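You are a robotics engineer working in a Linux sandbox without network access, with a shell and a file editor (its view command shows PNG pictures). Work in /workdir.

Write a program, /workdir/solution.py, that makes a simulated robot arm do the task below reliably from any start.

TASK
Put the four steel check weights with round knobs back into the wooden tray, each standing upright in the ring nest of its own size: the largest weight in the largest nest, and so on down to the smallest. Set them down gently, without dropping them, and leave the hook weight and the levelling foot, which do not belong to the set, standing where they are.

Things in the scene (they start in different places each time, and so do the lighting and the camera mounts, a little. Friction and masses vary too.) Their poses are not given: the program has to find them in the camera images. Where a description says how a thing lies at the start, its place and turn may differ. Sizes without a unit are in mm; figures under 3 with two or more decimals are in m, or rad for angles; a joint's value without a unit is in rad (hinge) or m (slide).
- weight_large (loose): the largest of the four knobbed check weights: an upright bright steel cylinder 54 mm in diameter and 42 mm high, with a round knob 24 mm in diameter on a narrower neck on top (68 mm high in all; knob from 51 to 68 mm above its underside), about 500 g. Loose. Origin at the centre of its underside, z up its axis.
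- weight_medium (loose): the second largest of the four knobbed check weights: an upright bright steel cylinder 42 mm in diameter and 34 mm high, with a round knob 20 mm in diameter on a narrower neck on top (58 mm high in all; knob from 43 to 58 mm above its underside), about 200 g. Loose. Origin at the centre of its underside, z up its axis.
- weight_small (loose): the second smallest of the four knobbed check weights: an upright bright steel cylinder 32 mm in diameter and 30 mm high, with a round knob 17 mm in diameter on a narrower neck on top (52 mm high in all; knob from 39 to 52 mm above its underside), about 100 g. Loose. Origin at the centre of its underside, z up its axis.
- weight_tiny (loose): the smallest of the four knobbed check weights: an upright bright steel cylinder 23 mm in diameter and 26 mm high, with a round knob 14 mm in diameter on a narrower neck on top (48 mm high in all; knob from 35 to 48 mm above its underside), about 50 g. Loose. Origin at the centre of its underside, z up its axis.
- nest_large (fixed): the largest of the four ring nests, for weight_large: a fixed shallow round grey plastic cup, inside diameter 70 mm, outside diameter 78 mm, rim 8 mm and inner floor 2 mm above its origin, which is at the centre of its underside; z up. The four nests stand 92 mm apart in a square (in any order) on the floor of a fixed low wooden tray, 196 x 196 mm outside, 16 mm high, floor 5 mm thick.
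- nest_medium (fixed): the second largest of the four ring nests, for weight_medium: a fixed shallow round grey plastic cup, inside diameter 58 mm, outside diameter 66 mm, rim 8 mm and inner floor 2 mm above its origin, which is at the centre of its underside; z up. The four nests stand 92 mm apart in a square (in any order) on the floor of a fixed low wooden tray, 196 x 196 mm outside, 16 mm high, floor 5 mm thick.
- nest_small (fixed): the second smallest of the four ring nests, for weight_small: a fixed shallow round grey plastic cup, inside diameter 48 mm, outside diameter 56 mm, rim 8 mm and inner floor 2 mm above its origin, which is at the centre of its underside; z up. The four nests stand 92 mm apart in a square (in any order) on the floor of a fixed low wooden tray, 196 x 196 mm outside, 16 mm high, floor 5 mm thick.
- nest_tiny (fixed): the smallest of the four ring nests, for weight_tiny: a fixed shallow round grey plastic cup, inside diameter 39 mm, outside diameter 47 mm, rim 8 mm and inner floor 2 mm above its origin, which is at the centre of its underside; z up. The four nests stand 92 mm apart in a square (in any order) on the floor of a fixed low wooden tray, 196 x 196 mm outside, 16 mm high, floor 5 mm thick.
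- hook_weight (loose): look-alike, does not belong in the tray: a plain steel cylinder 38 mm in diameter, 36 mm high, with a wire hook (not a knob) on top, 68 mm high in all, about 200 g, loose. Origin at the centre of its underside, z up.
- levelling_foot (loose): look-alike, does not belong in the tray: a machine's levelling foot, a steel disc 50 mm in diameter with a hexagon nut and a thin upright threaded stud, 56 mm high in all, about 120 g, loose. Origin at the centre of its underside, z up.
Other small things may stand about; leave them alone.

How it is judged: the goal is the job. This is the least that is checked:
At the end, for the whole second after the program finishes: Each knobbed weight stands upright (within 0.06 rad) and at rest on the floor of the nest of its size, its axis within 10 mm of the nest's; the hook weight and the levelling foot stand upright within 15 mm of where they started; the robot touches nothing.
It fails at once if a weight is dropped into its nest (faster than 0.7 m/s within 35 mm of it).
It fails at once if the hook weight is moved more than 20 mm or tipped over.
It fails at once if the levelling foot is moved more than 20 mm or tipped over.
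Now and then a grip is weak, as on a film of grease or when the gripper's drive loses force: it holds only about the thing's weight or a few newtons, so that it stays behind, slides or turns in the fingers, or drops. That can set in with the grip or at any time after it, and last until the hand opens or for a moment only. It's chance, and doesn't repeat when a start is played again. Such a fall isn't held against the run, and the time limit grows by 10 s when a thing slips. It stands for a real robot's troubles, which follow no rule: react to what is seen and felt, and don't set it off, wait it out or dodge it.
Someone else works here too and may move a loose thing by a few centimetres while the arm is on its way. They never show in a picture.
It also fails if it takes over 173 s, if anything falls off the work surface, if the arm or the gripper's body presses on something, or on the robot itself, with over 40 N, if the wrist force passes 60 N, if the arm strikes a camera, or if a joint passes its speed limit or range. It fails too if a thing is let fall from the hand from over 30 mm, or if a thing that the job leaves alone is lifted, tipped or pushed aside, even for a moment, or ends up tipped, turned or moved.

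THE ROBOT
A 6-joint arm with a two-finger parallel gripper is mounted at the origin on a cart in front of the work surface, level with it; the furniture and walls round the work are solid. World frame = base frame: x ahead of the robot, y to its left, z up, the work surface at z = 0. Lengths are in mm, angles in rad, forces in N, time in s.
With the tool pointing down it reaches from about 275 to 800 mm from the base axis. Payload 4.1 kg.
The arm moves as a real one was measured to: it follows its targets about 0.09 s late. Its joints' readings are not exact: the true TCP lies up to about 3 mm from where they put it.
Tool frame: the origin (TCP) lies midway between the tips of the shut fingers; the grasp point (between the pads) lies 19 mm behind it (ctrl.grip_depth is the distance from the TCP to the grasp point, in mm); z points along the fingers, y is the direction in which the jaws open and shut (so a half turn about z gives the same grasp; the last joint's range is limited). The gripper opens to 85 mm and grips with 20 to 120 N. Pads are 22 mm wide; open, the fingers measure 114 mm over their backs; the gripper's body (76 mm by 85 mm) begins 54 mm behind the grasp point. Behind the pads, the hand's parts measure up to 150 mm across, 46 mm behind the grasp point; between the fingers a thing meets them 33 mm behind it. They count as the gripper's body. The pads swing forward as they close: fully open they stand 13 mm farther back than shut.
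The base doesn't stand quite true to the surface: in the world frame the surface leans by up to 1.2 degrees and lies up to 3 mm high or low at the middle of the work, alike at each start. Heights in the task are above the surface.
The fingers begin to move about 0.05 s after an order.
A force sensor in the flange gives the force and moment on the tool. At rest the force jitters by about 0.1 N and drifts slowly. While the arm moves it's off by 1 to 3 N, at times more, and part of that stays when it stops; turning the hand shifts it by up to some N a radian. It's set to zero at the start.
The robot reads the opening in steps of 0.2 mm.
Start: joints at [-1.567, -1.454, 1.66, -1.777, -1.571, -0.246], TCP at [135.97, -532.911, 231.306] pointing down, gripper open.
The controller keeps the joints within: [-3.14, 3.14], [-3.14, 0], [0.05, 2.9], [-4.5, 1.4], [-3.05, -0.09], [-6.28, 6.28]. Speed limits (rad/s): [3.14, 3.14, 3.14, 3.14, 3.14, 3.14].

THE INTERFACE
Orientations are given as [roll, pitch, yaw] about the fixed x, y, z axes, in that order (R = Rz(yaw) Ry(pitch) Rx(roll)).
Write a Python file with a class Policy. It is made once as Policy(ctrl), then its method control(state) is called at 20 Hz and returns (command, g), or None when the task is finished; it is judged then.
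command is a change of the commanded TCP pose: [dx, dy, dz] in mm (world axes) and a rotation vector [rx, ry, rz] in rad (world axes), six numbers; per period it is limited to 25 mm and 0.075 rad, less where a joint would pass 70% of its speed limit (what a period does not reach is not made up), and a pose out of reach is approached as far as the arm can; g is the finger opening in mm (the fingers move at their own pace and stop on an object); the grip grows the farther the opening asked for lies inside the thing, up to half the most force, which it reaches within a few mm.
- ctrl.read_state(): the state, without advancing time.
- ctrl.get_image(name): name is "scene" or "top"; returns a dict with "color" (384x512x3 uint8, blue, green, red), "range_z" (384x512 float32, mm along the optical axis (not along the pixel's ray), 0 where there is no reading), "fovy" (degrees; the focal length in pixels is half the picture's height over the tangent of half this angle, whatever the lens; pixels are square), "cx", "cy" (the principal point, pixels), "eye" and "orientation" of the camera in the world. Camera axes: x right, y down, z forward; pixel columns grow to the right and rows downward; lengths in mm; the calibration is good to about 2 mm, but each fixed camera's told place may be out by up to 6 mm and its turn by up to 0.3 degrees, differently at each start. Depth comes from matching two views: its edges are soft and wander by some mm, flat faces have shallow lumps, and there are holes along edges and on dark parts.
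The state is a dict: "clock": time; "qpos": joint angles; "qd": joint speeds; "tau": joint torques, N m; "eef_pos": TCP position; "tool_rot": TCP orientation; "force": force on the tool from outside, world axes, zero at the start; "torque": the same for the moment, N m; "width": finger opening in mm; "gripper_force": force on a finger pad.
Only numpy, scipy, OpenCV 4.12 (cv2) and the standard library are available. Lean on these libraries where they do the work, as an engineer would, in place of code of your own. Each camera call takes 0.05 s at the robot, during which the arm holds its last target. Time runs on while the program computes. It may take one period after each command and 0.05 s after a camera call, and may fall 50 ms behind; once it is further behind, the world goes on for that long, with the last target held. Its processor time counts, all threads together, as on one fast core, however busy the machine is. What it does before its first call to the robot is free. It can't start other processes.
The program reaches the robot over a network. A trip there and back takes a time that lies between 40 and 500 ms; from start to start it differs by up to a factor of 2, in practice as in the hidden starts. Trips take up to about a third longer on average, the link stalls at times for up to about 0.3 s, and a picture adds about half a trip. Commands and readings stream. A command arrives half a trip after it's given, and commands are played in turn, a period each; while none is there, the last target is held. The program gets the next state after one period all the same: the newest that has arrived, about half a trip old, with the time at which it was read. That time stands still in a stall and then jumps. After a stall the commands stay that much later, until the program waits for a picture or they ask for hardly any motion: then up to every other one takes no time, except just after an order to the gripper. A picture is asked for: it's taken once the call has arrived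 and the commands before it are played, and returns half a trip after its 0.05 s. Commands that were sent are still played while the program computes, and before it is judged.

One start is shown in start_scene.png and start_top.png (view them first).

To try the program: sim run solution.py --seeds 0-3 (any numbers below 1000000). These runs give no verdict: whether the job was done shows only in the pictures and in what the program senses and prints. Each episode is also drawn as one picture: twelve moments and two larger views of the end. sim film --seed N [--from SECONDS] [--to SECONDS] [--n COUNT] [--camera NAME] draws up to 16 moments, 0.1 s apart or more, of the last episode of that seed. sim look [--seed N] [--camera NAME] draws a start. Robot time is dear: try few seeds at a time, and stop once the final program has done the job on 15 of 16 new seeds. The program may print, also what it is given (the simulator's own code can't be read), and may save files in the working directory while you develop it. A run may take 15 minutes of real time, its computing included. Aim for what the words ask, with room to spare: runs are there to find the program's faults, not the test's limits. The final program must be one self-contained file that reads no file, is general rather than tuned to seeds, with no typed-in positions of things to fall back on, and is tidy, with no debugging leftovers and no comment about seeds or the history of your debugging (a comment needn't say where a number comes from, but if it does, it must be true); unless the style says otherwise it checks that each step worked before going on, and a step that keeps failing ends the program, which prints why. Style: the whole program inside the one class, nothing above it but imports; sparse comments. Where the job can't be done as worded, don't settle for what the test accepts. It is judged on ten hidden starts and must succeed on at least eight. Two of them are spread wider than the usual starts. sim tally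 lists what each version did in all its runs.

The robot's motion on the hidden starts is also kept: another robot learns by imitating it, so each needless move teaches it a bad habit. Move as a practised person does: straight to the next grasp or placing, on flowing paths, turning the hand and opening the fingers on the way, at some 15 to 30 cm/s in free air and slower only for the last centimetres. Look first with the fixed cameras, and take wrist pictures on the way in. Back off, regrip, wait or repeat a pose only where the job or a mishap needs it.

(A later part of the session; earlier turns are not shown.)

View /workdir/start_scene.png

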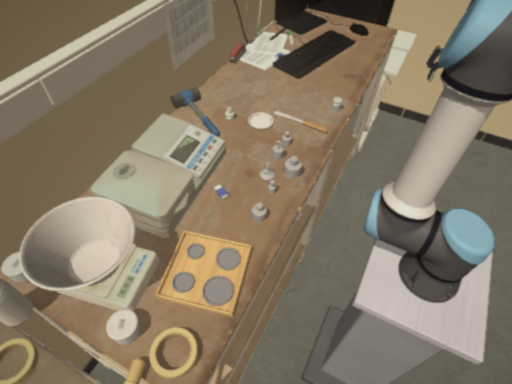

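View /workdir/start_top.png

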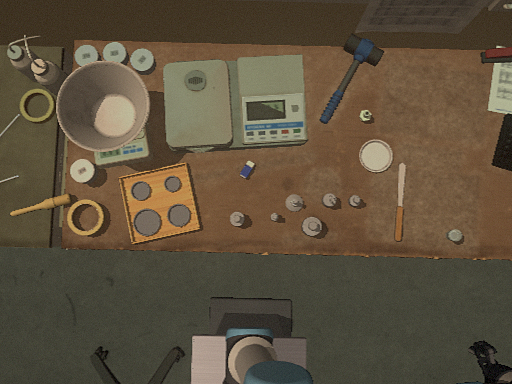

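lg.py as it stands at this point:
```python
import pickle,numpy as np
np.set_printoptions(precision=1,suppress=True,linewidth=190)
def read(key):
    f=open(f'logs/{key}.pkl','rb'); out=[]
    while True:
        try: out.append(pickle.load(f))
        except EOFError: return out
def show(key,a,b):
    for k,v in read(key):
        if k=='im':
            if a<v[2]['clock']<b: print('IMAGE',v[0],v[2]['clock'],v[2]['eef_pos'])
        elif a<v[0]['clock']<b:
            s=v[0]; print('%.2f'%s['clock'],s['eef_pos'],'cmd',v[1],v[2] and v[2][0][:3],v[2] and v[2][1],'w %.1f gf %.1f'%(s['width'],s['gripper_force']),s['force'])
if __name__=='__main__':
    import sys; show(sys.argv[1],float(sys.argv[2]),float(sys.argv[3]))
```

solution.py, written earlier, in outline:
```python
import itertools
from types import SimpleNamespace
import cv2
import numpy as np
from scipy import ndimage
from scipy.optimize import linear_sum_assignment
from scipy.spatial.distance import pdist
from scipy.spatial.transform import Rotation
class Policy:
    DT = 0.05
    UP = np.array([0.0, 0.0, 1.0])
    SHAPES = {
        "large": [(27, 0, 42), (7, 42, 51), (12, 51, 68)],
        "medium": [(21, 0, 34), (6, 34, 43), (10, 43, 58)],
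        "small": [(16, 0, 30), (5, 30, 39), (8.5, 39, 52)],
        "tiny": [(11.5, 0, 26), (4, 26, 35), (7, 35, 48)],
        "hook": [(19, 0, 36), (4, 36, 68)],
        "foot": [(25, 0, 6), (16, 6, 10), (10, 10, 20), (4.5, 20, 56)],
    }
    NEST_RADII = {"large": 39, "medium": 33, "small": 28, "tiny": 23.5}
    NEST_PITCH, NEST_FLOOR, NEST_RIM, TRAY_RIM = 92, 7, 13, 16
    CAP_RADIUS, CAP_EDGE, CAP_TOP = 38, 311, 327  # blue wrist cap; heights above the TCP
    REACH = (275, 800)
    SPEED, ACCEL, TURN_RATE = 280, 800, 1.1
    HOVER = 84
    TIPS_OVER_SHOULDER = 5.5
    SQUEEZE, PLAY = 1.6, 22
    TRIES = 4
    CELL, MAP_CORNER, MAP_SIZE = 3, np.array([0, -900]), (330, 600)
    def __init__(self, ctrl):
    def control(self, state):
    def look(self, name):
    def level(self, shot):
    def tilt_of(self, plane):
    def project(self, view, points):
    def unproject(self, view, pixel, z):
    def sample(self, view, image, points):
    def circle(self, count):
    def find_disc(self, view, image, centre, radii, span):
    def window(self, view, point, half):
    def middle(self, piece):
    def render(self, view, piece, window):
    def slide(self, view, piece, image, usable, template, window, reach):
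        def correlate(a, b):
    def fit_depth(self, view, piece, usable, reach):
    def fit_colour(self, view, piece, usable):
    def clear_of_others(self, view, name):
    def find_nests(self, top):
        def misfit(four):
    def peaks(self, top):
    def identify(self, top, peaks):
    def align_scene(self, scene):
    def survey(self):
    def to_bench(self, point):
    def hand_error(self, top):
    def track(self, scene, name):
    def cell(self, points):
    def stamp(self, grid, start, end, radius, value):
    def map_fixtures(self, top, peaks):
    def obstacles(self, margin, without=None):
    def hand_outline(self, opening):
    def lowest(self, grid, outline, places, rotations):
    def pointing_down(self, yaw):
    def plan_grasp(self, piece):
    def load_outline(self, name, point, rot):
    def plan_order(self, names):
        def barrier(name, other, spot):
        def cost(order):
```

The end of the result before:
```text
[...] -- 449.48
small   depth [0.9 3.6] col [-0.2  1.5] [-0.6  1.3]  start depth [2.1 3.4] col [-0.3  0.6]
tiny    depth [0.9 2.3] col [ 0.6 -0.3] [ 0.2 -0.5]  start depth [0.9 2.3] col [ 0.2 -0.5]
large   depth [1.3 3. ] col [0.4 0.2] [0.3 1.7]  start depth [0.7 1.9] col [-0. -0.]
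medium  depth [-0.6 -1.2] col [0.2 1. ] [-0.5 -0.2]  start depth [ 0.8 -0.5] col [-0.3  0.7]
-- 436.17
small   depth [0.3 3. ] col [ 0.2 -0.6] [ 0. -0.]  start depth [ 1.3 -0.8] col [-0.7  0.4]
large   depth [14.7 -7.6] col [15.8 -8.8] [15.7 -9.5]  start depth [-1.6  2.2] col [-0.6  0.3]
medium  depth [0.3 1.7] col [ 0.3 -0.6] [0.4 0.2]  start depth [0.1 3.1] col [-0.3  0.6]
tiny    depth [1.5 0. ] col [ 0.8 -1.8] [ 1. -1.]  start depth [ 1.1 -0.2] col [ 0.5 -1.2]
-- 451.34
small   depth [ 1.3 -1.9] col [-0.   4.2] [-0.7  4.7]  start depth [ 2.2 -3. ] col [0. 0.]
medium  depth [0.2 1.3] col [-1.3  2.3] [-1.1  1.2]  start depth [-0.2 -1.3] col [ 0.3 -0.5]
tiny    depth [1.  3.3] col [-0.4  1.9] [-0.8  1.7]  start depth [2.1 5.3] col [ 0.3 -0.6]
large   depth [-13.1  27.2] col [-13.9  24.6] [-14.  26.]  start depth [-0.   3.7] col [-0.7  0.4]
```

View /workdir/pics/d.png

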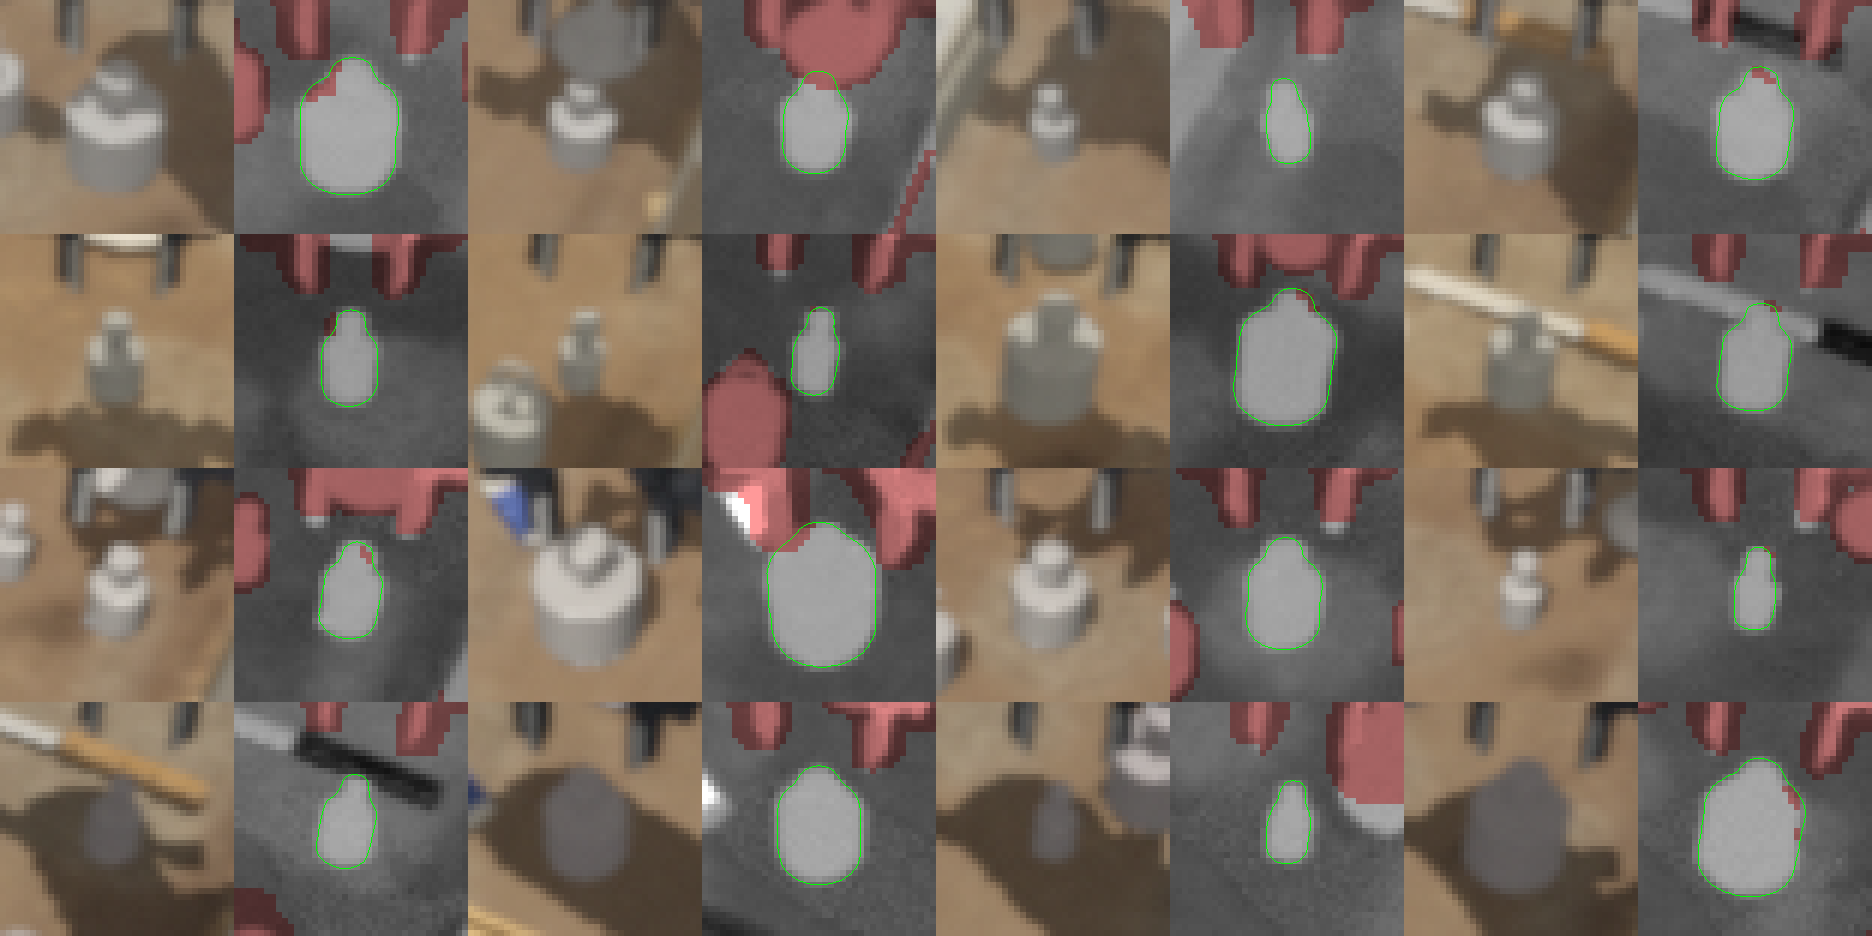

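```bash
cd /workdir; cp solution.py v1.py; cat > solution.py <<'E'
import itertools
from collections import Counter
from types import SimpleNamespace

import cv2
import numpy as np
from scipy import ndimage
from scipy.optimize import linear_sum_assignment, minimize
from scipy.spatial.distance import pdist
from scipy.spatial.transform import Rotation


class Policy:
    """Carries each check weight by its knob to its nest.

    Positions are kept in a bench frame: the top camera's world, levelled so that z = 0 on the
    surface. A sighting of the wrist on the way to the first weight ties that frame to the arm.
    """

    DT = 0.05
    UP = np.array([0.0, 0.0, 1.0])
    # Stacked cylinders (radius, from, to), body first. Necks, hook and foot are approximate.
    SHAPES = {
        "large": [(27, 0, 42), (7, 42, 51), (12, 51, 68)],
        "medium": [(21, 0, 34), (6, 34, 43), (10, 43, 58)],
        "small": [(16, 0, 30), (5, 30, 39), (8.5, 39, 52)],
        "tiny": [(11.5, 0, 26), (4, 26, 35), (7, 35, 48)],
        "hook": [(19, 0, 36), (4, 36, 68)],
        "foot": [(25, 0, 6), (16, 6, 10), (10, 10, 20), (4.5, 20, 56)],
    }
    NEST_RADII = {"large": 39, "medium": 33, "small": 28, "tiny": 23.5}
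    NEST_PITCH, NEST_FLOOR, NEST_RIM, TRAY_RIM = 92, 7, 13, 16
    # The wrist's blue cap and grey band: radius, and height above the TCP.
    CAP, BAND = (38.8, 302), (37.5, 197.7)
    BAND_WIDTH = 43
    REACH = (275, 800)
    SPEED, ACCEL, TURN_RATE = 280, 800, 1.1
    HOVER = 84
    SQUEEZE, PLAY = 1.6, 22
    TRIES = 6
    CELL, MAP_CORNER, MAP_SIZE = 3, np.array([0, -900]), (330, 600)

    def __init__(self, ctrl):
        cv2.setNumThreads(1)
        self.ctrl = ctrl
        self.cameras, self.pieces = {}, {}
        self.seated = set()
        self.calibrated = False
        self.floor_error = 0.0
        self.steps = self.job()

    def control(self, state):
        self.state = state
        try:
            return next(self.steps, None)
        except RuntimeError as why:
            print("Stopped:", why)
            return None

    # ---- the job

    def job(self):
        self.survey()
        tries = Counter()
        while len(self.seated) < len(self.nests):
            name = self.plan_order()[0]
            tries[name] += 1
            if tries[name] > self.TRIES:
                raise RuntimeError(f"the {name} weight is not in its nest after {self.TRIES} tries")
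            trouble = yield from self.handle(name)
            if trouble:
                print(f"The {name} weight {trouble}.")
                if self.undisturbed(name):
                    continue
            if name not in self.seated or len(self.seated) == len(self.nests):
                yield from self.withdraw()
                self.review()
        print("All four weights stand in their nests.")

    def handle(self, name):
        """Takes a standing weight to its nest, or stands a fallen one up; returns any trouble."""
        standing = self.is_standing(self.pieces[name])
        plan = self.plan_knob_grasp if standing else self.plan_body_grasp
        grasp = plan(self.pieces[name])
        yield from self.move_free(np.r_[grasp.point[:2], self.HOVER], grasp.rot, grasp.opening)
        if standing:
            if not self.calibrated:
                yield from self.pause(2)
            scene = self.look("scene")
            if not self.calibrated:
                self.calibrated = self.calibrate(self.look("top"), scene)
            if not self.track(scene, name):
                return "is no longer where it was"
            grasp = plan(self.pieces[name])
        piece = self.pieces[name]
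        if standing:
            turn, spot = self.righting(piece), self.nests[name] + self.NEST_FLOOR * self.UP
        else:
            turn, spot = self.plan_set_down(piece, grasp)
        yield from self.descend(grasp)
        if not (yield from self.grip(grasp)):
            return "gave no firm grip"
        if not (yield from self.carry(piece, grasp, turn, spot)):
            yield from self.release(grasp)
            return "slipped from the fingers"
        seat = spot + turn.apply(grasp.point - piece.pos) + self.floor_error * self.UP
        touch = yield from self.lower(grasp, seat)
        yield from self.release(grasp)
        self.pieces[name] = self.piece(name, spot, turn.apply(piece.axis))
        if standing and touch is not None and abs(touch) < 4:
            self.seated.add(name)
            self.floor_error += 0.5 * touch
        elif standing:
            print(f"The {name} weight did not touch down where expected.")
        print("touch", name, touch, self.state["clock"])
        return None

    def move_free(self, goal, rot, opening):
        outline = self.hand_outline(max(opening, self.opening))
        path = self.route(goal, rot, outline, self.obstacles(12), 9, self.HOVER)
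        for pos, turned in zip(*path):
            if pos[2] >= self.HOVER:
                self.opening = opening
            yield self.step(pos, turned)

    def withdraw(self):
        """Draws the hand back towards the base, out of the top camera's view of the work."""
        goal = np.r_[self.pos[:2] * (self.REACH[0] + 55) / np.hypot(*self.pos[:2]), 150]
        rot = self.pointing_down(self.rot.as_euler("xyz")[2])
        yield from self.move_free(goal, rot, self.opening)

    def descend(self, grasp):
        """Lines up over the grasp while still above the weight, then comes straight down."""
        self.opening = grasp.opening
        start, rot, shift = self.pos, self.rot, grasp.point - self.pos
        turn = (grasp.rot * rot.inv()).as_rotvec()
        across = self.ramp(np.hypot(*shift[:2]), 150, self.turn_time(turn))
        down = self.ramp(abs(shift[2]), 100)
        lead = 0
        if np.hypot(*shift[:2]) > 4 or np.linalg.norm(turn) > 0.05:
            lead = max(0, len(across) - 1 - np.searchsorted(down * abs(shift[2]), 9))
        count = max(len(across), lead + len(down))
        across = np.pad(across, (0, count - len(across)), "edge")
        down = np.pad(down, (lead, count - lead - len(down)), "edge")
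        for a, d in zip(across[1:], down[1:]):
            if np.linalg.norm(self.state["force"]) > 15:
                return
            yield self.step(start + shift * [a, a, d], Rotation.from_rotvec(a * turn) * rot)

    def grip(self, grasp):
        """Closes on the weight; a feeble grip is taken afresh once."""
        if np.linalg.norm(self.pos - grasp.point) > 1:
            return False
        for _ in range(2):
            self.opening = grasp.size - self.SQUEEZE
            if (yield from self.wait(lambda: self.state["gripper_force"] > 12
                                     and abs(self.state["width"] - grasp.size + 0.8) < 1.5, 1.3)):
                return True
            touching = self.holds(grasp)
            yield from self.release(grasp)
            if not touching:
                break
        return False

    def carry(self, piece, grasp, turn, spot):
        """Brings the weight to just above its spot; False if it was lost on the way."""
        seat = spot + turn.apply(grasp.point - piece.pos)
        outline = np.vstack([self.hand_outline(grasp.size), self.load_outline(piece, grasp)])
        grid = np.maximum(self.obstacles(15, piece.name, stray=24), self.TRAY_RIM)
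        # The clearance also lets a weight pass that has slid down in the fingers.
        path, rotations = self.route(seat, turn * grasp.rot, outline, grid, 18, 0)
        stride = np.zeros(3)
        for pos, rot in zip(path[:np.flatnonzero(path[:, 2] > seat[2] + 16)[-1] + 1], rotations):
            if not self.holds(grasp):
                for share in (0.6, 0.3, 0.1):
                    yield self.step(self.pos + share * stride)
                return False
            stride = pos - self.pos
            yield self.step(pos, rot)
        return True

    def lower(self, grasp, seat):
        """Sinks ever more slowly until the wrist feels support; returns its height over the seat."""
        forces = []
        while self.pos[2] > seat[2] - 7 and self.holds(grasp):
            forces.append(self.state["force"][2])
            height = self.to_bench(self.state["eef_pos"])[2] - seat[2]
            if len(forces) > 3 and height < 24 and forces[-1] - np.median(forces[-9:-2]) > 3.5:
                return height
            speed = np.clip(5 + 6 * (self.pos[2] - seat[2] - 1.5), 5, 85)
            yield self.step(np.r_[seat[:2], self.pos[2] - speed * self.DT])
        return None

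    def release(self, grasp):
        self.opening = grasp.opening
        if not (yield from self.wait(lambda: self.state["width"] > grasp.size + 1.5, 2.5)):
            raise RuntimeError("the fingers do not open")

    def holds(self, grasp):
        return self.state["gripper_force"] > 1 or self.state["width"] > grasp.size - 1

    # ---- motion

    def step(self, pos=None, rot=None):
        pos, rot = self.pos if pos is None else pos, self.rot if rot is None else rot
        change = self.tilt.apply([pos - self.pos, (rot * self.rot.inv()).as_rotvec()])
        self.pos, self.rot = np.array(pos), rot
        return change.ravel(), float(self.opening)

    def pause(self, periods):
        for _ in range(periods):
            yield self.step()

    def wait(self, done, limit):
        for _ in range(round(limit / self.DT)):
            if done():
                return True
            yield self.step()
        return done()

    def to_bench(self, point):
        return self.tilt.inv().apply(point - self.origin)

    def turn_time(self, rotvec):
        return 2 * np.linalg.norm(rotvec) / self.TURN_RATE

    def ramp(self, distance, speed, duration=0.0):
        """Progress from 0 to 1, one value per period, with a soft start and stop."""
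        rise = min(1.3 * speed / self.ACCEL, np.sqrt(1.3 * distance / self.ACCEL)) + 1e-6
        if duration > distance / speed + rise:
            rise = max(rise, min(duration / 2, duration - distance / speed))
        duration = max(duration, 2 * rise, distance / speed + rise)
        count = int(np.ceil(duration / self.DT))
        t = (np.arange(count) + 0.5) / count * duration
        pace = np.sin(np.pi / 2 * np.minimum(np.minimum(t, duration - t) / rise, 1)) ** 2
        return np.r_[0, np.cumsum(pace)] / pace.sum()

    def route(self, goal, rot, outline, grid, clearance, floor):
        """An arch from here to the goal that keeps the outline clear of the height map."""
        turn = (rot * self.rot.inv()).as_rotvec()
        along = self.ramp(np.hypot(*(goal - self.pos)[:2]), self.SPEED, self.turn_time(turn))
        places = self.pos + along[:, None] * (goal - self.pos)
        rotations = Rotation.from_rotvec(along[:, None] * turn) * self.rot
        need = np.maximum(self.lowest(grid, outline, places, rotations) + clearance, floor)
        crest = max(need.max() + 7, self.pos[2], goal[2])
        up, lead = self.climb(self.pos[2], crest, need, 1.0 if goal[2] == crest else 0.5)
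        down, trail = self.climb(goal[2], crest, need[::-1], 1.0 if self.pos[2] == crest else 0.5)
        trail = max(trail, len(up) + len(down) - lead - len(along) - 2)
        index = np.pad(np.arange(len(along)), (lead, trail), "edge")
        up, down = (np.pad(z, (0, len(index) - len(z)), "edge") for z in (up, down))
        path = np.c_[places[index, :2], np.minimum(up, down[::-1])]
        return path[1:], rotations[index[1:]]

    def climb(self, start, crest, need, share):
        """The gentlest rise that stays above what is needed, and the head start it must have."""
        options = []
        for part in (share, 0.75 * share, 0.5 * share, 0):
            duration = part * (len(need) - 1) * self.DT * (crest > start)
            z = start + (crest - start) * self.ramp(crest - start, 200, duration)
            lead = (np.searchsorted(z, need - 1e-6) - np.arange(len(need))).max()
            options.append((z, max(0, lead)))
        return min(options, key=lambda option: option[1])

    # ---- planning

    def piece(self, name, pos, axis=UP):
        return SimpleNamespace(name=name, pos=pos, axis=axis)

    def is_standing(self, piece):
        return piece.axis[2] > 0.75

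    def righting(self, piece):
        return Rotation.align_vectors([self.UP], [piece.axis])[0]

    def pointing_down(self, yaw):
        return Rotation.from_euler("xyz", np.stack(np.broadcast_arrays(np.pi, 0, yaw), -1))

    def plan_order(self):
        """The order that needs the least lifting over other weights and the least empty travel."""
        names = [name for name in self.nests if name not in self.seated]

        def passes(a, b, placed):
            line = np.linspace(self.pieces[a].pos, self.nests[a], 40)
            gaps = line - (self.nests[b] if placed else self.pieces[b].pos)
            room = self.SHAPES[a][0][0] + self.SHAPES[b][0][0] + (15 if placed else 39)
            return np.hypot(*gaps.T[:2]).min() < room

        over = {(a, b, placed): passes(a, b, placed)
                for a, b in itertools.permutations(names, 2) for placed in (False, True)}
        # A weight that has come to rest in the tray may be in the way of any other.
        urgent = {name: self.in_tray(self.pieces[name].pos) for name in names}

        def cost(order):
            stops = [self.pos] + [self.nests[name] for name in order]
            return sum(np.linalg.norm(self.pieces[a].pos - stops[i]) + 5000 * i * urgent[a]
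                       + 400 * any(over[a, b, j < i] for j, b in enumerate(order) if j != i)
                       for i, a in enumerate(order))

        return min(itertools.permutations(names), key=cost)

    def plan_knob_grasp(self, piece):
        """A grasp with room for the fingers, its jaws across the scene camera's view if possible."""
        radius, underside, _ = self.SHAPES[piece.name][-1]
        point = piece.pos + (underside - 2.5) * piece.axis
        sight = piece.pos - self.cameras["scene"].eye
        yaws = np.radians(np.arange(-180, 180, 15))
        rotations = self.righting(piece).inv() * self.pointing_down(yaws + self.home_yaw)
        askew = abs(np.sin(yaws + self.home_yaw - np.arctan2(sight[1], sight[0])))
        effort = 0.5 * askew**2 + 0.4 * (rotations * self.rot.inv()).magnitude() + 0.1 * abs(yaws)
        grids = [self.obstacles(margin, piece.name) for margin in (3, 6, 12)]
        for opening in (2 * radius + self.PLAY, 2 * radius + 0.6 * self.PLAY):
            outline = self.hand_outline(opening)
            tight = [self.lowest(grid, outline, point, rotations) > point[2] - 3 for grid in grids]
            cost = np.dot([100, 2, 1], tight) + effort
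            if cost.min() < 100:
                return SimpleNamespace(point=point, rot=rotations[int(cost.argmin())],
                                       opening=opening, size=2 * radius)
        raise RuntimeError(f"no room for the fingers beside the {piece.name} weight")

    def plan_body_grasp(self, piece):
        """A grasp on a fallen weight: leaning towards its knob, or upright if there is no room."""
        size = 2 * self.SHAPES[piece.name][0][0]
        side = np.cross(self.UP, piece.axis) / np.hypot(*piece.axis[:2])
        side *= np.copysign(1, side @ self.rot.apply([0, 1, 0]))
        above = self.UP - piece.axis * piece.axis[2]
        above /= np.linalg.norm(above)
        centre, grid = piece.pos + 16 * piece.axis, self.obstacles(3, piece.name)
        for lean, play in itertools.product(np.radians([40, 0]), (self.PLAY, 0.6 * self.PLAY)):
            fingers = -piece.axis * np.sin(lean) - above * np.cos(lean)
            rot = Rotation.from_matrix([np.column_stack([np.cross(side, fingers), side, fingers])])
            floor = self.lowest(grid, self.hand_outline(size + play), centre, rot)[0] + 3.5
            point = centre - min(10, centre[2] - floor) * above
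            if point[2] < centre[2] + (3 if lean else -3) and self.reaches(point, rot[0]):
                return SimpleNamespace(point=point, rot=rot[0], opening=size + play, size=size, lean=lean)
        raise RuntimeError(f"no room for the fingers beside the fallen {piece.name} weight")

    def plan_set_down(self, piece, grasp):
        """Where a weight once stood, and a turn that stands this one up there or lays it handier."""
        radius = self.SHAPES[piece.name][0][0]
        grid, load = self.obstacles(12, piece.name), self.load_outline(piece, grasp)
        outline = np.vstack([self.hand_outline(grasp.opening), load])
        level = np.r_[piece.axis[:2], 0] / np.hypot(*piece.axis[:2])
        tip = Rotation.align_vectors([self.UP if grasp.lean else level], [piece.axis])[0]
        options = []
        for spot, yaw in itertools.product(self.spots, np.radians(np.arange(0, 360, 30))):
            turn = Rotation.from_rotvec(yaw * self.UP) * tip
            rot, axis = turn * grasp.rot, turn.apply(piece.axis)
            spot = spot if grasp.lean else spot + radius * self.UP - 20 * axis
            point = spot + turn.apply(grasp.point - piece.pos)
            lean = -rot.apply(self.UP) if grasp.lean else axis
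            outwards = lean[:2] @ spot[:2] / np.hypot(*lean[:2]) / np.hypot(*spot[:2])
            room = self.lowest(grid, outline, point, Rotation.concatenate([rot]))[0] < point[2] + 1
            if room and -0.3 < outwards < 0.6 and self.reaches(point, rot):
                options.append((np.linalg.norm(spot - piece.pos) + 200 * turn.magnitude(), turn, spot))
        if not options:
            raise RuntimeError(f"no room to stand the fallen {piece.name} weight up")
        return min(options, key=lambda option: option[0])[1:]

    def reaches(self, point, rot):
        wrist = point - 270 * rot.apply(self.UP)
        return self.REACH[0] + 45 < np.hypot(*wrist[:2]) < self.REACH[1]

    # ---- free space

    def cell(self, points):
        index = np.round((points[..., :2] - self.MAP_CORNER) / self.CELL).astype(int)
        return np.clip(index, 0, np.array(self.MAP_SIZE) - 1)

    def footprint(self, start, end, radius):
        ends = [tuple(map(int, self.cell(point)[::-1])) for point in (start, end)]
        return cv2.line(np.zeros(self.MAP_SIZE, np.uint8), *ends, 1, round(2 * radius / self.CELL))

    def map_fixtures(self, top, peaks):
        """A height map of all but the known pieces."""
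        raised = top.valid & (top.height > 9) & (top.height < 250)
        raised &= top.points[..., 0] > self.REACH[0]
        grid = np.zeros(self.MAP_SIZE, np.uint8)
        np.maximum.at(grid, tuple(self.cell(top.points[raised]).T), top.height[raised].astype(np.uint8))
        # Thin hooks and studs read low in depth, so unknown things count as tall as those.
        for peak in peaks:
            if peak[2] > 27:
                grid = np.maximum(grid, 68 * self.footprint(peak, peak, 10))
        for piece in self.pieces.values():
            grid *= 1 - self.footprint(piece.pos, piece.pos, self.SHAPES[piece.name][0][0] + 13)
        for name, nest in self.nests.items():
            grid = np.maximum(grid, self.NEST_RIM * self.footprint(nest, nest, self.NEST_RADII[name]))
        self.fixtures = grid

    def obstacles(self, margin, without=None, stray=0):
        """The height map, widened by a margin and by how far waiting weights may have strayed."""
        grid = self.fixtures
        for name, piece in self.pieces.items():
            extra = stray * (name in self.nests and name not in self.seated) + 8 * (name == "hook")
            for i, (radius, low, high) in enumerate(self.SHAPES[name] * (name != without)):
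                start, end = piece.pos + np.outer([low, high], piece.axis)
                top = round(max(start[2], end[2]) + radius * np.hypot(*piece.axis[:2]))
                radius += extra if i or name != "hook" else 0
                grid = np.maximum(grid, top * self.footprint(start, end, radius))
        size = 2 * round(margin / self.CELL) + 1
        return cv2.dilate(grid, cv2.getStructuringElement(cv2.MORPH_ELLIPSE, (size, size)))

    def hand_outline(self, opening):
        """Points on the hand's leading surfaces, in the tool frame."""
        back = opening / 2 + 14.5
        pads = [(x, y, z) for x in (-11, 0, 11) for y in np.linspace(-back, back, 11) for z in (0, -14)]
        links = [(x, side * (back + t * (75 - back)), -28 - 32 * t)
                 for x in (-14, 0, 14) for side in (-1, 1) for t in np.linspace(0, 1, 7)]
        rings = [radius * self.circle(20) - behind * self.UP
                 for radius, behind in ((43, 70), (43, 120), (43, 180), (60, 260))]
        return np.vstack([pads, links, *rings])

    def load_outline(self, piece, grasp):
        """Points on the held weight, in the tool frame."""
        rims = np.vstack([radius * self.circle(16) + z * self.UP
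                          for radius, *ends in self.SHAPES[piece.name] for z in ends])
        return grasp.rot.inv().apply(self.righting(piece).inv().apply(rims) + piece.pos - grasp.point)

    def lowest(self, grid, outline, places, rotations):
        """The lowest TCP height at which the outline clears the map, for each pose."""
        offsets = outline @ rotations.as_matrix().transpose(0, 2, 1)
        cells = self.cell(np.reshape(places, (-1, 1, 3)) + offsets)
        return (grid[cells[..., 0], cells[..., 1]] - offsets[..., 2]).max(1)

    # ---- finding things

    def survey(self):
        top, scene = self.look("top"), self.look("scene")
        self.nests = self.find_nests(top)
        peaks = list(self.peaks(top))
        self.pieces = self.identify(top, peaks)
        missing = sorted(set(self.nests) - set(self.pieces))
        if missing:
            raise RuntimeError(f"weights not found: {missing}")
        self.spots = [self.pieces[name].pos for name in self.nests]
        self.map_fixtures(top, peaks)
        shift = np.median([piece.pos - self.refit(scene, piece, scene.known, 6)[0].pos
                           for piece in self.pieces.values()], 0)
        self.cameras["scene"].eye = scene.eye + shift
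        # Until the wrist has been seen, the truth is taken to lie midway between the cameras.
        plane = (top.plane + scene.plane) / 2
        self.tilt = self.tilt_of(plane)
        self.origin = plane[2] * self.UP - shift / 2
        self.pos = self.to_bench(self.state["eef_pos"])
        self.rot = self.tilt.inv() * Rotation.from_euler("xyz", self.state["tool_rot"])
        self.home_yaw = self.rot.as_euler("xyz")[2]
        self.opening = min(self.state["width"], 85)

    def find_nests(self, top):
        near, far = self.REACH
        x, y = np.mgrid[near - 50:far + 50:2, -far:far:2]
        grid = np.dstack([x, y, np.full(x.shape, self.NEST_RIM - 2.0)])
        grey = cv2.GaussianBlur(self.sample(top, top.grey, grid), (0, 0), 1)
        options = cv2.SimpleBlobDetector_Params()
        options.minThreshold, options.maxThreshold, options.thresholdStep = 60, 200, 7
        options.blobColor, options.minArea, options.maxArea = 255, 250, 1700
        options.minInertiaRatio, options.minConvexity = 0.7, 0.88
        blobs = cv2.SimpleBlobDetector_create(options).detect((grey + 180).clip(0, 255).astype(np.uint8))
        # At 2 mm a pixel, a blob's diameter in pixels is its radius in mm.
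        discs = [(blob.size, grid[round(blob.pt[1]), round(blob.pt[0])])
                 for blob in sorted(blobs, key=lambda blob: -blob.size)]
        square = self.NEST_PITCH * np.sqrt([1, 1, 1, 1, 2, 2])

        def misfit(four):
            radii, centres = zip(*four)
            return max(abs(np.sort(pdist(centres)) - square).max(),
                       abs(np.array(radii) - list(self.NEST_RADII.values())).max())

        four = min(itertools.combinations(discs, 4), key=misfit, default=None)
        if four is None or misfit(four) > 8:
            raise RuntimeError("the four nests were not found")
        return {name: self.find_disc(top, top.grey, centre, [radius], 4.5)[0] * [1, 1, 0]
                for (name, radius), (_, centre) in zip(self.NEST_RADII.items(), four)}

    def nest_distance(self, points):
        return np.min([np.linalg.norm((points - nest)[..., :2], axis=-1) for nest in self.nests.values()], 0)

    def in_tray(self, points):
        return self.nest_distance(points) < 66

    def peaks(self, top):
        """Tops of small free-standing things within reach."""
        height = cv2.GaussianBlur(top.height, (0, 0), 1.2)
        found = (height == cv2.dilate(height, np.ones((11, 11)))) & (height > 15) & (height < 85)
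        for v, u in np.argwhere(found):
            peak = self.unproject(top, np.array([u, v]), height[v, u])
            around = self.sample(top, height, peak * [1, 1, 0.3] + 45 * self.circle(24))
            if self.REACH[0] < np.hypot(*peak[:2]) < self.REACH[1] and abs(np.median(around)) < 16:
                yield peak

    def identify(self, top, peaks):
        """Names the standing pieces by their diameter in colour and their shape in depth."""
        best = {}
        for peak in (peak for peak in peaks if peak[2] > 24):
            centre, radius, edge = self.find_disc(top, top.bright, np.r_[peak[:2], 30], (9, 28), 7.5)
            options = []
            for name, ((size, _, shoulder), *_) in self.SHAPES.items():
                off = abs(radius + 0.6 - size)
                if edge > 0.5 and off < 2.5:
                    piece = self.piece(name, self.unproject(top, self.project(top, centre), shoulder) * [1, 1, 0])
                    options.append((2 * self.fit_depth(top, piece, top.known, 2)[1] + off / 4 + 1 - edge, piece))
            if options:
                cost, piece = min(options, key=lambda option: option[0])
                if cost < best.get(piece.name, [0.8])[0]:
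                    best[piece.name] = cost, piece
        return {name: piece for name, (_, piece) in best.items()}

    def calibrate(self, top, scene):
        """Ties the arm to the bench frame: across by the wrist's cap, in height by its band."""
        cap, _, edge = self.find_disc(top, top.cyan, self.pos + self.CAP[1] * self.UP, self.CAP[:1], 15)
        ring = self.circle(72)
        facing = (scene.eye - cap)[:2] / np.hypot(*(scene.eye - cap)[:2])
        arc = self.BAND[0] * ring[ring[:, :2] @ facing > 0.82]
        lifts = np.arange(-12, 12.1, 0.5)
        edges = np.array([2, -2, 2, -2]) + self.BAND_WIDTH / 2 * np.array([-1, -1, 1, 1])
        heights = self.pos[2] + self.BAND[1] + lifts[:, None] + edges
        points = cap * [1, 1, 0] + heights[..., None, None] * self.UP + arc
        contrast = self.sample(scene, scene.bright, points).mean(2) @ [1, -1, -1, 1]
        print("cal", edge, contrast.max(), lifts[contrast.argmax()])
        if edge < 0.5 or contrast.max() < 25:
            return False
        lift = lifts[contrast > 0.93 * contrast.max()].mean()
        error = self.unproject(top, self.project(top, cap), cap[2] + lift) - self.pos - self.CAP[1] * self.UP
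        print("hand error", error)
        self.pos, self.origin = self.pos + error, self.origin - self.tilt.apply(error)
        return True

    def track(self, scene, name):
        """Follows pieces that were moved since the last look; False if the named one is lost."""
        found = True
        for piece in list(self.pieces.values()):
            if self.in_tray(piece.pos) or not self.is_standing(piece):
                continue
            usable = self.clear_of_others(scene, piece.name)
            seen, misfit = self.fit_depth(scene, piece, usable, 2)
            if piece.name == name or misfit > 0.3:
                moved, better = self.fit_depth(scene, piece, usable, 26)
                if better < misfit - 0.03:
                    seen, misfit = moved, better
                seen = self.fit_colour(scene, seen, usable)
                print("track", piece.name, seen.pos - piece.pos, round(misfit, 2))
                if misfit < 0.2 and np.linalg.norm(seen.pos - piece.pos) > 6:
                    self.pieces[piece.name] = seen
                found &= piece.name != name or misfit < 0.2
        return found

    def undisturbed(self, name):
        """Whether the scene camera shows the weight still standing where it stood."""
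        piece, scene = self.pieces[name], self.look("scene")
        seen, misfit = self.refit(scene, piece, self.clear_of_others(scene, name), 2)
        print("undisturbed", seen.pos - piece.pos, misfit)
        if misfit > 0.1 or np.linalg.norm(seen.pos - piece.pos) > 5 or piece.axis[2] < 1:
            return False
        self.pieces[name] = seen
        return True

    def review(self):
        """Checks every piece from above and searches for those that are not as expected."""
        top, missing = self.look("top"), []
        for name, piece in list(self.pieces.items()):
            seen = self.confirm(top, piece)
            if seen and (name in self.seated or not self.in_tray(seen.pos)):
                self.pieces[name] = seen
            elif name in self.nests:
                missing.append(name)
                self.seated.discard(name)
                del self.pieces[name]
        if missing:
            self.search((top, self.look("scene")), missing)

    def confirm(self, top, piece):
        """The piece as the top camera sees it, if it stands about where it is thought to."""
        size, _, shoulder = self.SHAPES[piece.name][0]
        guess = piece.pos + shoulder * self.UP
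        centre, radius, edge = self.find_disc(top, top.bright, guess, (size - 2.5, size + 1.5), 9)
        seen = self.piece(piece.name, centre - shoulder * self.UP)
        misfit = self.fit_depth(top, seen, top.known, 2)[1]
        print("confirm", piece.name, (centre - guess)[:2], "%.1f %.2f %.2f" % (radius - size, edge, misfit))
        sharp = edge > (0.3 if self.in_tray(centre) else 0.65) and abs(radius + 0.6 - size) < 1.6
        if sharp and misfit < 0.2 and np.linalg.norm(centre - guess) < 7 and self.is_standing(piece):
            return seen
        return None

    def search(self, views, names):
        """Fits the missing weights, in any attitude, to the things that are not accounted for."""
        known = self.obstacles(3)
        peaks = [peak for peak in self.peaks(views[0]) if peak[2] > known[tuple(self.cell(peak))] + 4]
        if len(peaks) < len(names):
            raise RuntimeError(f"weights lost from sight: {names}")
        usable = [self.clear_of_others(view, None) for view in views]
        fits = [[self.fit_pose(views, usable, name, peak) for peak in peaks] for name in names]
        for i, j in zip(*linear_sum_assignment([[misfit for _, misfit in row] for row in fits])):
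            piece, misfit = fits[i][j]
            print("search", piece.name, piece.pos, piece.axis * 10, round(misfit, 2), len(peaks))
            if misfit > 0.7:
                raise RuntimeError(f"the {piece.name} weight is lost from sight")
            self.pieces[piece.name] = piece = self.snap(views[0], piece)
            if piece.axis[2] > 0.99 and np.hypot(*(piece.pos - self.nests[piece.name])[:2]) < 4.5:
                self.seated.add(piece.name)

    def snap(self, top, piece):
        """Sharpens a fitted pose with what the surface and the shoulder's outline allow."""
        size, _, shoulder = self.SHAPES[piece.name][0]
        middle, flat = self.middle(piece), not self.in_tray(self.middle(piece))
        if not self.is_standing(piece):
            if flat and abs(middle[2] - size) < 6:
                axis = np.r_[piece.axis[:2], 0] / np.hypot(*piece.axis[:2])
                return self.centred(piece.name, np.r_[middle[:2], size], axis)
            return piece
        if flat and piece.pos[2] < 6:
            piece = self.piece(piece.name, middle * [1, 1, 0])
        centre = self.find_disc(top, top.bright, piece.pos + shoulder * piece.axis, [size - 0.6], 6)[0]
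        return self.piece(piece.name, centre - shoulder * piece.axis, piece.axis)

    # ---- fitting shapes to pictures

    def middle(self, piece):
        return piece.pos + piece.axis * self.SHAPES[piece.name][-1][2] / 2

    def centred(self, name, middle, axis):
        return self.piece(name, middle - axis * self.SHAPES[name][-1][2] / 2, axis)

    def circle(self, count):
        angle = np.linspace(0, 2 * np.pi, count, endpoint=False)
        return np.c_[np.cos(angle), np.sin(angle), np.zeros(count)]

    def find_disc(self, view, image, centre, radii, span):
        """Fits a bright level disc; returns its centre, radius and edge strength (0 to 1)."""
        ring, step = self.circle(24), 1.5
        for _ in range(2):
            ticks = np.arange(-span, span + 0.01, step)
            centres = centre + np.stack(np.meshgrid(ticks, ticks, 0), -1).reshape(-1, 3)
            sizes = np.arange(radii[0] - 1.5, radii[-1] + 1.51, step)
            values = self.sample(view, image, centres[:, None, None] + sizes[:, None, None] * ring)
            gap = round(3 / step)
            score = np.tanh((values[:, :-gap] - values[:, gap:]) / 40).mean(2)
            where, which = np.nonzero(score >= score.max() - 0.02)
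            centre, radius = centres[where].mean(0), sizes[which].mean() + 1.5
            ring, step, span, radii = self.circle(40), 0.5, 1.5, (radius - 1.5, radius + 1.5)
        return centre, radius, score.max()

    def render(self, view, piece, window):
        """Ray-casts a piece; returns the height seen over its ground, and its silhouette."""
        rays = cv2.resize(view.rays[window], None, fx=2, fy=2)
        eye = view.eye - piece.pos
        eye_along, along = eye @ piece.axis, rays @ piece.axis + 1e-9
        a = np.einsum("ijk,ijk->ij", rays, rays) - along**2 + 1e-9
        b = rays @ eye - along * eye_along
        hit = np.full(a.shape, np.inf)
        for radius, low, high in self.SHAPES[piece.name]:
            root = np.sqrt(np.maximum(b * b - a * (eye @ eye - eye_along**2 - radius**2), 0))
            ends = (low - eye_along) / along, (high - eye_along) / along
            enter = np.maximum((-b - root) / a, np.minimum(*ends))
            leave = np.minimum((-b + root) / a, np.maximum(*ends))
            hit = np.where(enter < leave, np.minimum(hit, enter), hit)
        height = np.maximum(view.eye[2] + hit * rays[..., 2] - self.ground(piece), 0)
        both = np.dstack([height, np.isfinite(hit)]).astype(np.float32)
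        both = cv2.resize(both, None, fx=0.5, fy=0.5, interpolation=cv2.INTER_AREA)
        return cv2.GaussianBlur(both[..., 0], (0, 0), 1.4), cv2.GaussianBlur(both[..., 1], (0, 0), 0.8)

    def ground(self, piece):
        return self.NEST_FLOOR * int(self.in_tray(self.middle(piece)))

    def slide(self, view, piece, image, usable, template, window, reach):
        """Slides a piece's template over an image; returns the piece there and the misfit left."""
        wide = tuple(slice(s.start, s.stop + 2 * reach) for s in window)
        use = np.pad(usable, reach)[wide].astype(np.float32)
        seen = np.pad(image, reach)[wide] * use
        support = cv2.dilate((template > 0.1 * template.max()).astype(np.float32), np.ones((3, 3)))
        template = template * support

        def correlate(a, b):
            return cv2.matchTemplate(a, b, cv2.TM_CCORR)

        energy, shown = (template**2).sum() + 1e-6, correlate(use, template**2)
        error = correlate(seen**2, support) - 2 * correlate(seen, template) + shown
        misfit = (error + 0.25 * (energy - shown)) / energy
        at = cv2.minMaxLoc(cv2.resize(misfit, None, fx=7, fy=7, interpolation=cv2.INTER_CUBIC))[2]
        middle = self.middle(piece)
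        pixel = self.project(view, middle) + (np.array(at) - 3) / 7 - reach
        return self.centred(piece.name, self.unproject(view, pixel, middle[2]), piece.axis), misfit.min()

    def fit_depth(self, view, piece, usable, reach):
        window = self.window(view, self.middle(piece))
        template = self.render(view, piece, window)[0]
        return self.slide(view, piece, view.height - self.ground(piece), usable, template, window, reach)

    def fit_colour(self, view, piece, usable):
        """Refines a piece's place from its grey silhouette, which wanders less than its depth."""
        window = self.window(view, self.middle(piece))
        outline = self.render(view, piece, window)[1]
        image = self.steel(view, outline, window, usable)
        return piece if image is None else self.slide(view, piece, image, usable, outline, window, 2)[0]

    def refit(self, view, piece, usable, reach):
        seen, misfit = self.fit_depth(view, piece, usable, reach)
        return self.fit_colour(view, seen, usable), misfit

    def steel(self, view, outline, window, usable):
        """Greyness scaled from 0 around a silhouette to 1 inside it; None without contrast."""
        inner = usable[window] & (outline > 0.8)
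        outer = usable[window] & (outline < 0.02) & ndimage.binary_dilation(outline > 0.5, iterations=6)
        if min(inner.sum(), outer.sum()) < 10:
            return None
        steel, ground = np.median(view.grey[window][inner]), np.median(view.grey[window][outer])
        return ((view.grey - ground) / (steel - ground)).clip(0, 1) if steel - ground > 12 else None

    def fit_pose(self, views, usable, name, peak):
        """The pose, standing or fallen, that best explains both views; and the share left unexplained."""
        floor = self.NEST_FLOOR * self.in_tray(peak)
        guesses = [self.centred(name, np.r_[peak[:2], floor + self.SHAPES[name][0][0]], axis)
                   for axis in self.circle(12)]
        guesses.append(self.piece(name, np.r_[peak[:2], floor]))
        guesses = [self.fit_depth(views[0], guess, usable[0], 7)[0] for guess in guesses]
        patches = []
        for view, use in zip(views, usable):
            window = self.window(view, self.middle(guesses[-1]))
            under = view.eye + view.rays[window] * ((self.NEST_RIM - view.eye[2]) / view.rays[window][..., 2:])
            wood = use.copy()
            for key, nest in self.nests.items():
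                wood[window] &= np.linalg.norm((under - nest)[..., :2], axis=-1) > self.NEST_RADII[key] + 6
            steel = self.steel(view, self.render(view, guesses[-1], window)[1], window, use)
            colour = (0, 0) if steel is None else (steel[window], wood[window])
            patches.append((view, window, view.height[window] - floor, use[window], *colour))

        def error(images):
            return sum((np.log1p(((height - seen) / 8) ** 2) * use).sum() + 4 * ((outline - steel) ** 2 * wood).sum()
                       for (height, outline), (_, _, seen, use, steel, wood) in zip(images, patches))

        def cost(piece):
            return error([self.render(view, piece, window) for view, window, *_ in patches])

        def varied(guess, x):
            axis = (self.righting(guess).inv() * Rotation.from_rotvec([x[3] / 20, x[4] / 20, 0])).apply(self.UP)
            return self.centred(name, self.middle(guess) + x[:3], axis)

        options = {"initial_simplex": 4 * np.eye(6, 5), "xatol": 0.3, "fatol": 1, "maxfev": 130}
        fits = [varied(guess, minimize(lambda x: cost(varied(guess, x)), np.zeros(5),
                                       method="Nelder-Mead", options=options).x)
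                for guess in sorted(guesses, key=cost)[:3]]
        best = min(fits, key=cost)
        return best, cost(best) / error([(0, 0)] * len(views))

    def clear_of_others(self, view, name):
        """Pixels that show neither the arm nor a known piece other than this one."""
        usable = view.known & (cv2.dilate(view.height, np.ones((5, 5))) < self.HOVER - 4)
        for other in self.pieces.values():
            if other.name != name:
                window = self.window(view, self.middle(other))
                usable[window] &= self.render(view, other, window)[1] < 0.05
        return usable

    # ---- cameras

    def look(self, name):
        shot = self.ctrl.get_image(name)
        if name not in self.cameras:
            self.cameras[name] = self.level(shot)
        camera = self.cameras[name]
        points = camera.rays * shot["range_z"][..., None] + camera.eye.astype(np.float32)
        valid = shot["range_z"] > 0
        weight = cv2.GaussianBlur(valid.astype(np.float32), (0, 0), 0.8)
        height = cv2.GaussianBlur(points[..., 2] * valid, (0, 0), 0.8) / np.maximum(weight, 1e-3)
        blue, green, red = cv2.split(shot["color"].astype(np.float32))
        return SimpleNamespace(
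            **vars(camera), points=points, valid=valid, known=weight > 0.5, height=height.clip(-20, 250),
            bright=100 * np.log(blue + 20), grey=250 * (blue - red) / (blue + red + 10),
            cyan=2 * (np.minimum(blue, green) - red))

    def level(self, shot):
        """Fits the surface in a picture and returns the camera's pose relative to it."""
        depth = shot["range_z"]
        focal = depth.shape[0] / 2 / np.tan(np.radians(shot["fovy"]) / 2)
        v, u = np.indices(depth.shape)
        rays = np.dstack([(u - shot["cx"]) / focal, (v - shot["cy"]) / focal, np.ones(u.shape)])
        rot = Rotation.from_euler("xyz", shot["orientation"]).as_matrix()
        p = (rays * depth[..., None])[depth > 0] @ rot.T + shot["eye"]
        p = p[(p[:, 0] > self.REACH[0]) & (np.hypot(*p.T[:2]) < self.REACH[1] + 50) & (abs(p[:, 2]) < 30)]
        if len(p) < 1000:
            raise RuntimeError("the work surface is not in view")
        terms, flat = np.c_[p[:, :2], np.ones(len(p))], slice(None)
        for band in (15, 10, 7, 6, 5, 5, 5):
            plane = np.linalg.lstsq(terms[flat], p[flat, 2], rcond=None)[0]
            flat = abs(terms @ plane - p[:, 2]) < band
        tilt = self.tilt_of(plane).as_matrix()
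        rot = tilt.T @ rot
        return SimpleNamespace(
            plane=plane, rot=rot, eye=(shot["eye"] - plane[2] * self.UP) @ tilt, focal=focal,
            centre=np.array([shot["cx"], shot["cy"]]), rays=(rays @ rot.T).astype(np.float32))

    def tilt_of(self, plane):
        return Rotation.from_rotvec([plane[1], -plane[0], 0])

    def project(self, view, points):
        q = (points - view.eye) @ view.rot
        return q[..., :2] / q[..., 2:] * view.focal + view.centre

    def unproject(self, view, pixel, z):
        ray = view.rot @ np.r_[(pixel - view.centre) / view.focal, 1]
        return view.eye + ray * (z - view.eye[2]) / ray[2]

    def sample(self, view, image, points):
        pixels = self.project(view, points).astype(np.float32)
        values = cv2.remap(image, pixels.reshape(len(points), -1, 2), None, cv2.INTER_LINEAR)
        return values.reshape(points.shape[:-1])

    def window(self, view, point, half=19):
        u, v = np.round(self.project(view, point)).astype(int)
        rows, cols = view.height.shape
        u, v = np.clip(u, half, cols - half - 1), np.clip(v, half, rows - half - 1)
        return np.s_[v - half:v + half + 1, u - half:u + half + 1]
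E
cat > off2.py <<'E'
# offline: calibration on logged pictures, and the free-pose search on a weight left standing / seated
from lg import *
from solution import Policy
import time
class C:
    def __init__(s,ims): s.ims=ims
    def get_image(s,n): return s.ims[n]
for key in('449.77','449.48','436.17','451.34'):
    ims=[v for k,v in read(key) if k=='im']
    ct=C(dict(top=ims[0][1],scene=ims[1][1])); p=Policy(ct); p.state=read(key)[2][1][0]; p.survey(); print('--',key,p.plan_order())
    for n in p.nests:
        pc=p.pieces.pop(n); t=time.process_time(); p.search((p.look('top'),p.look('scene')),[n]); print('   ',p.pieces[n].pos-pc.pos,'%.2f'%(time.process_time()-t))
    ct.ims=dict(top=ims[2][1],scene=ims[3][1]); p.pos=p.to_bench(ims[3][2]['eef_pos']); p.calibrate(p.look('top'),p.look('scene'))
    if key!='451.34':
        ct.ims['top']=ims[-1][1]
        for n in p.nests: p.pieces[n]=p.piece(n,p.nests[n]+[0,0,7]); p.seated.add(n)
        p.review()
E
OMP_NUM_THREADS=1 python3 off2.py
```

```text
-- 449.77 ('small', 'tiny', 'large', 'medium')
search large [ 519.9 -226.     0.4] [-0.5  0.7 10. ] 0.13 1
    [-0.1 -0.1  0. ] 0.73
search medium [ 456.9 -314.3    1.7] [ 0.2  0.4 10. ] 0.21 1
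    [ 0. -0.  0.] 0.73
search small [432.5 -55.8   0.1] [ 0.6 -0.8 10. ] 0.24 1
    [-0.  -0.1  0. ] 0.67
search tiny [640.6 -76.2  -1.7] [-0.2  0.3 10. ] 0.65 1
    [-0.1 -0.   0. ] 0.59
cal 0.9376608 76.71905517578125 0.5
hand error [-2.2 -1.3  0.8]
confirm hook [-0.  -0.1] -0.4 0.82 0.06
confirm foot [0. 0.] -0.2 0.74 0.02
confirm large [ 1.9 -1.8] -0.9 0.83 0.02
confirm medium [ 3.6 -2.1] -0.8 0.78 0.03
confirm small [ 2.4 -2.1] -0.3 0.73 0.05
confirm tiny [ 2.8 -0.5] 0.3 0.47 0.02
-- 449.48 ('small', 'tiny', 'large', 'medium')
search large [ 500.1 -228.    -0.2] [-0.3  0.2 10. ] 0.09 1
    [-0.1 -0.   0. ] 0.71
search medium [ 539.9 -352.5   -2.2] [-0.   0.2 10. ] 0.25 1
    [ 0. -0.  0.] 0.64
search small [ 604.7 -192.8   -2.2] [-0.1  0.2 10. ] 0.23 1
    [ 0.  -0.1  0. ] 0.63
search tiny [437.  -40.3  -1.5] [ 0.3  0.2 10. ] 0.34 1
    [-0.1  0.   0. ] 0.63
cal 0.9104702 95.7381591796875 -3.5
hand error [-0.9  3.5 -3.5]
confirm foot [0. 0.] 0.0 0.78 0.05
confirm hook [-0. -0.] -0.5 0.86 0.04
confirm large [ 1.  -0.6] -0.8 0.76 0.01
confirm medium [ 1.5 -0.7] -0.8 0.76 0.02
confirm small [ 1.4 -0.7] -0.8 0.63 0.04
confirm tiny [ 1.4 -1.5] -1.2 0.52 0.07
-- 436.17 ('small', 'large', 'medium', 'tiny')
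search large [559.1  26.3  -2.4] [-0.3  0.  10. ] 0.15 1
    [0.  0.1 0. ] 0.76
search medium [ 591.2 -189.5   -2. ] [-0.3  0.4 10. ] 0.12 1
    [0.  0.1 0. ] 0.69
search small [ 447.8 -198.8    0. ] [ 0.1  0.4 10. ] 0.22 1
    [ 0.  -0.1  0. ] 0.74
search tiny [ 515.9 -207.6    1. ] [-0.4  0.8 10. ] 0.37 1
    [0.1 0.  0. ] 0.71
cal 0.9240204 93.82131958007812 -1.0
hand error [ 0.9  3.  -1.2]
confirm hook [-0.1  0. ] -0.1 0.84 0.02
confirm foot [-0.1 -0.1] -0.2 0.77 0.11
confirm large [ 0.5 -0.8] -1.1 0.81 0.01
confirm medium [ 0.5 -0.2] -0.8 0.73 0.01
confirm small [ 1.7 -0.8] -0.8 0.75 0.04
confirm tiny [5.6 3.1] -3.3 0.53 0.05
search tiny [481.1 167.4  -4.5] [-8.5  3.8  3.7] 0.96 1
Traceback (most recent call last):
  File "/workdir/off2.py", line 17, in <module>
    p.review()
    ~~~~~~~~^^
  File "/workdir/solution.py", line 568, in review
    self.search((top, self.look("scene")), missing)
    ~~~~~~~~~~~^^^^^^^^^^^^^^^^^^^^^^^^^^^^^^^^^^^^
  File "/workdir/solution.py", line 595, in search
    raise RuntimeError(f"the {piece.name} weight is lost from sight")
RuntimeError: the tiny weight is lost from sight
```

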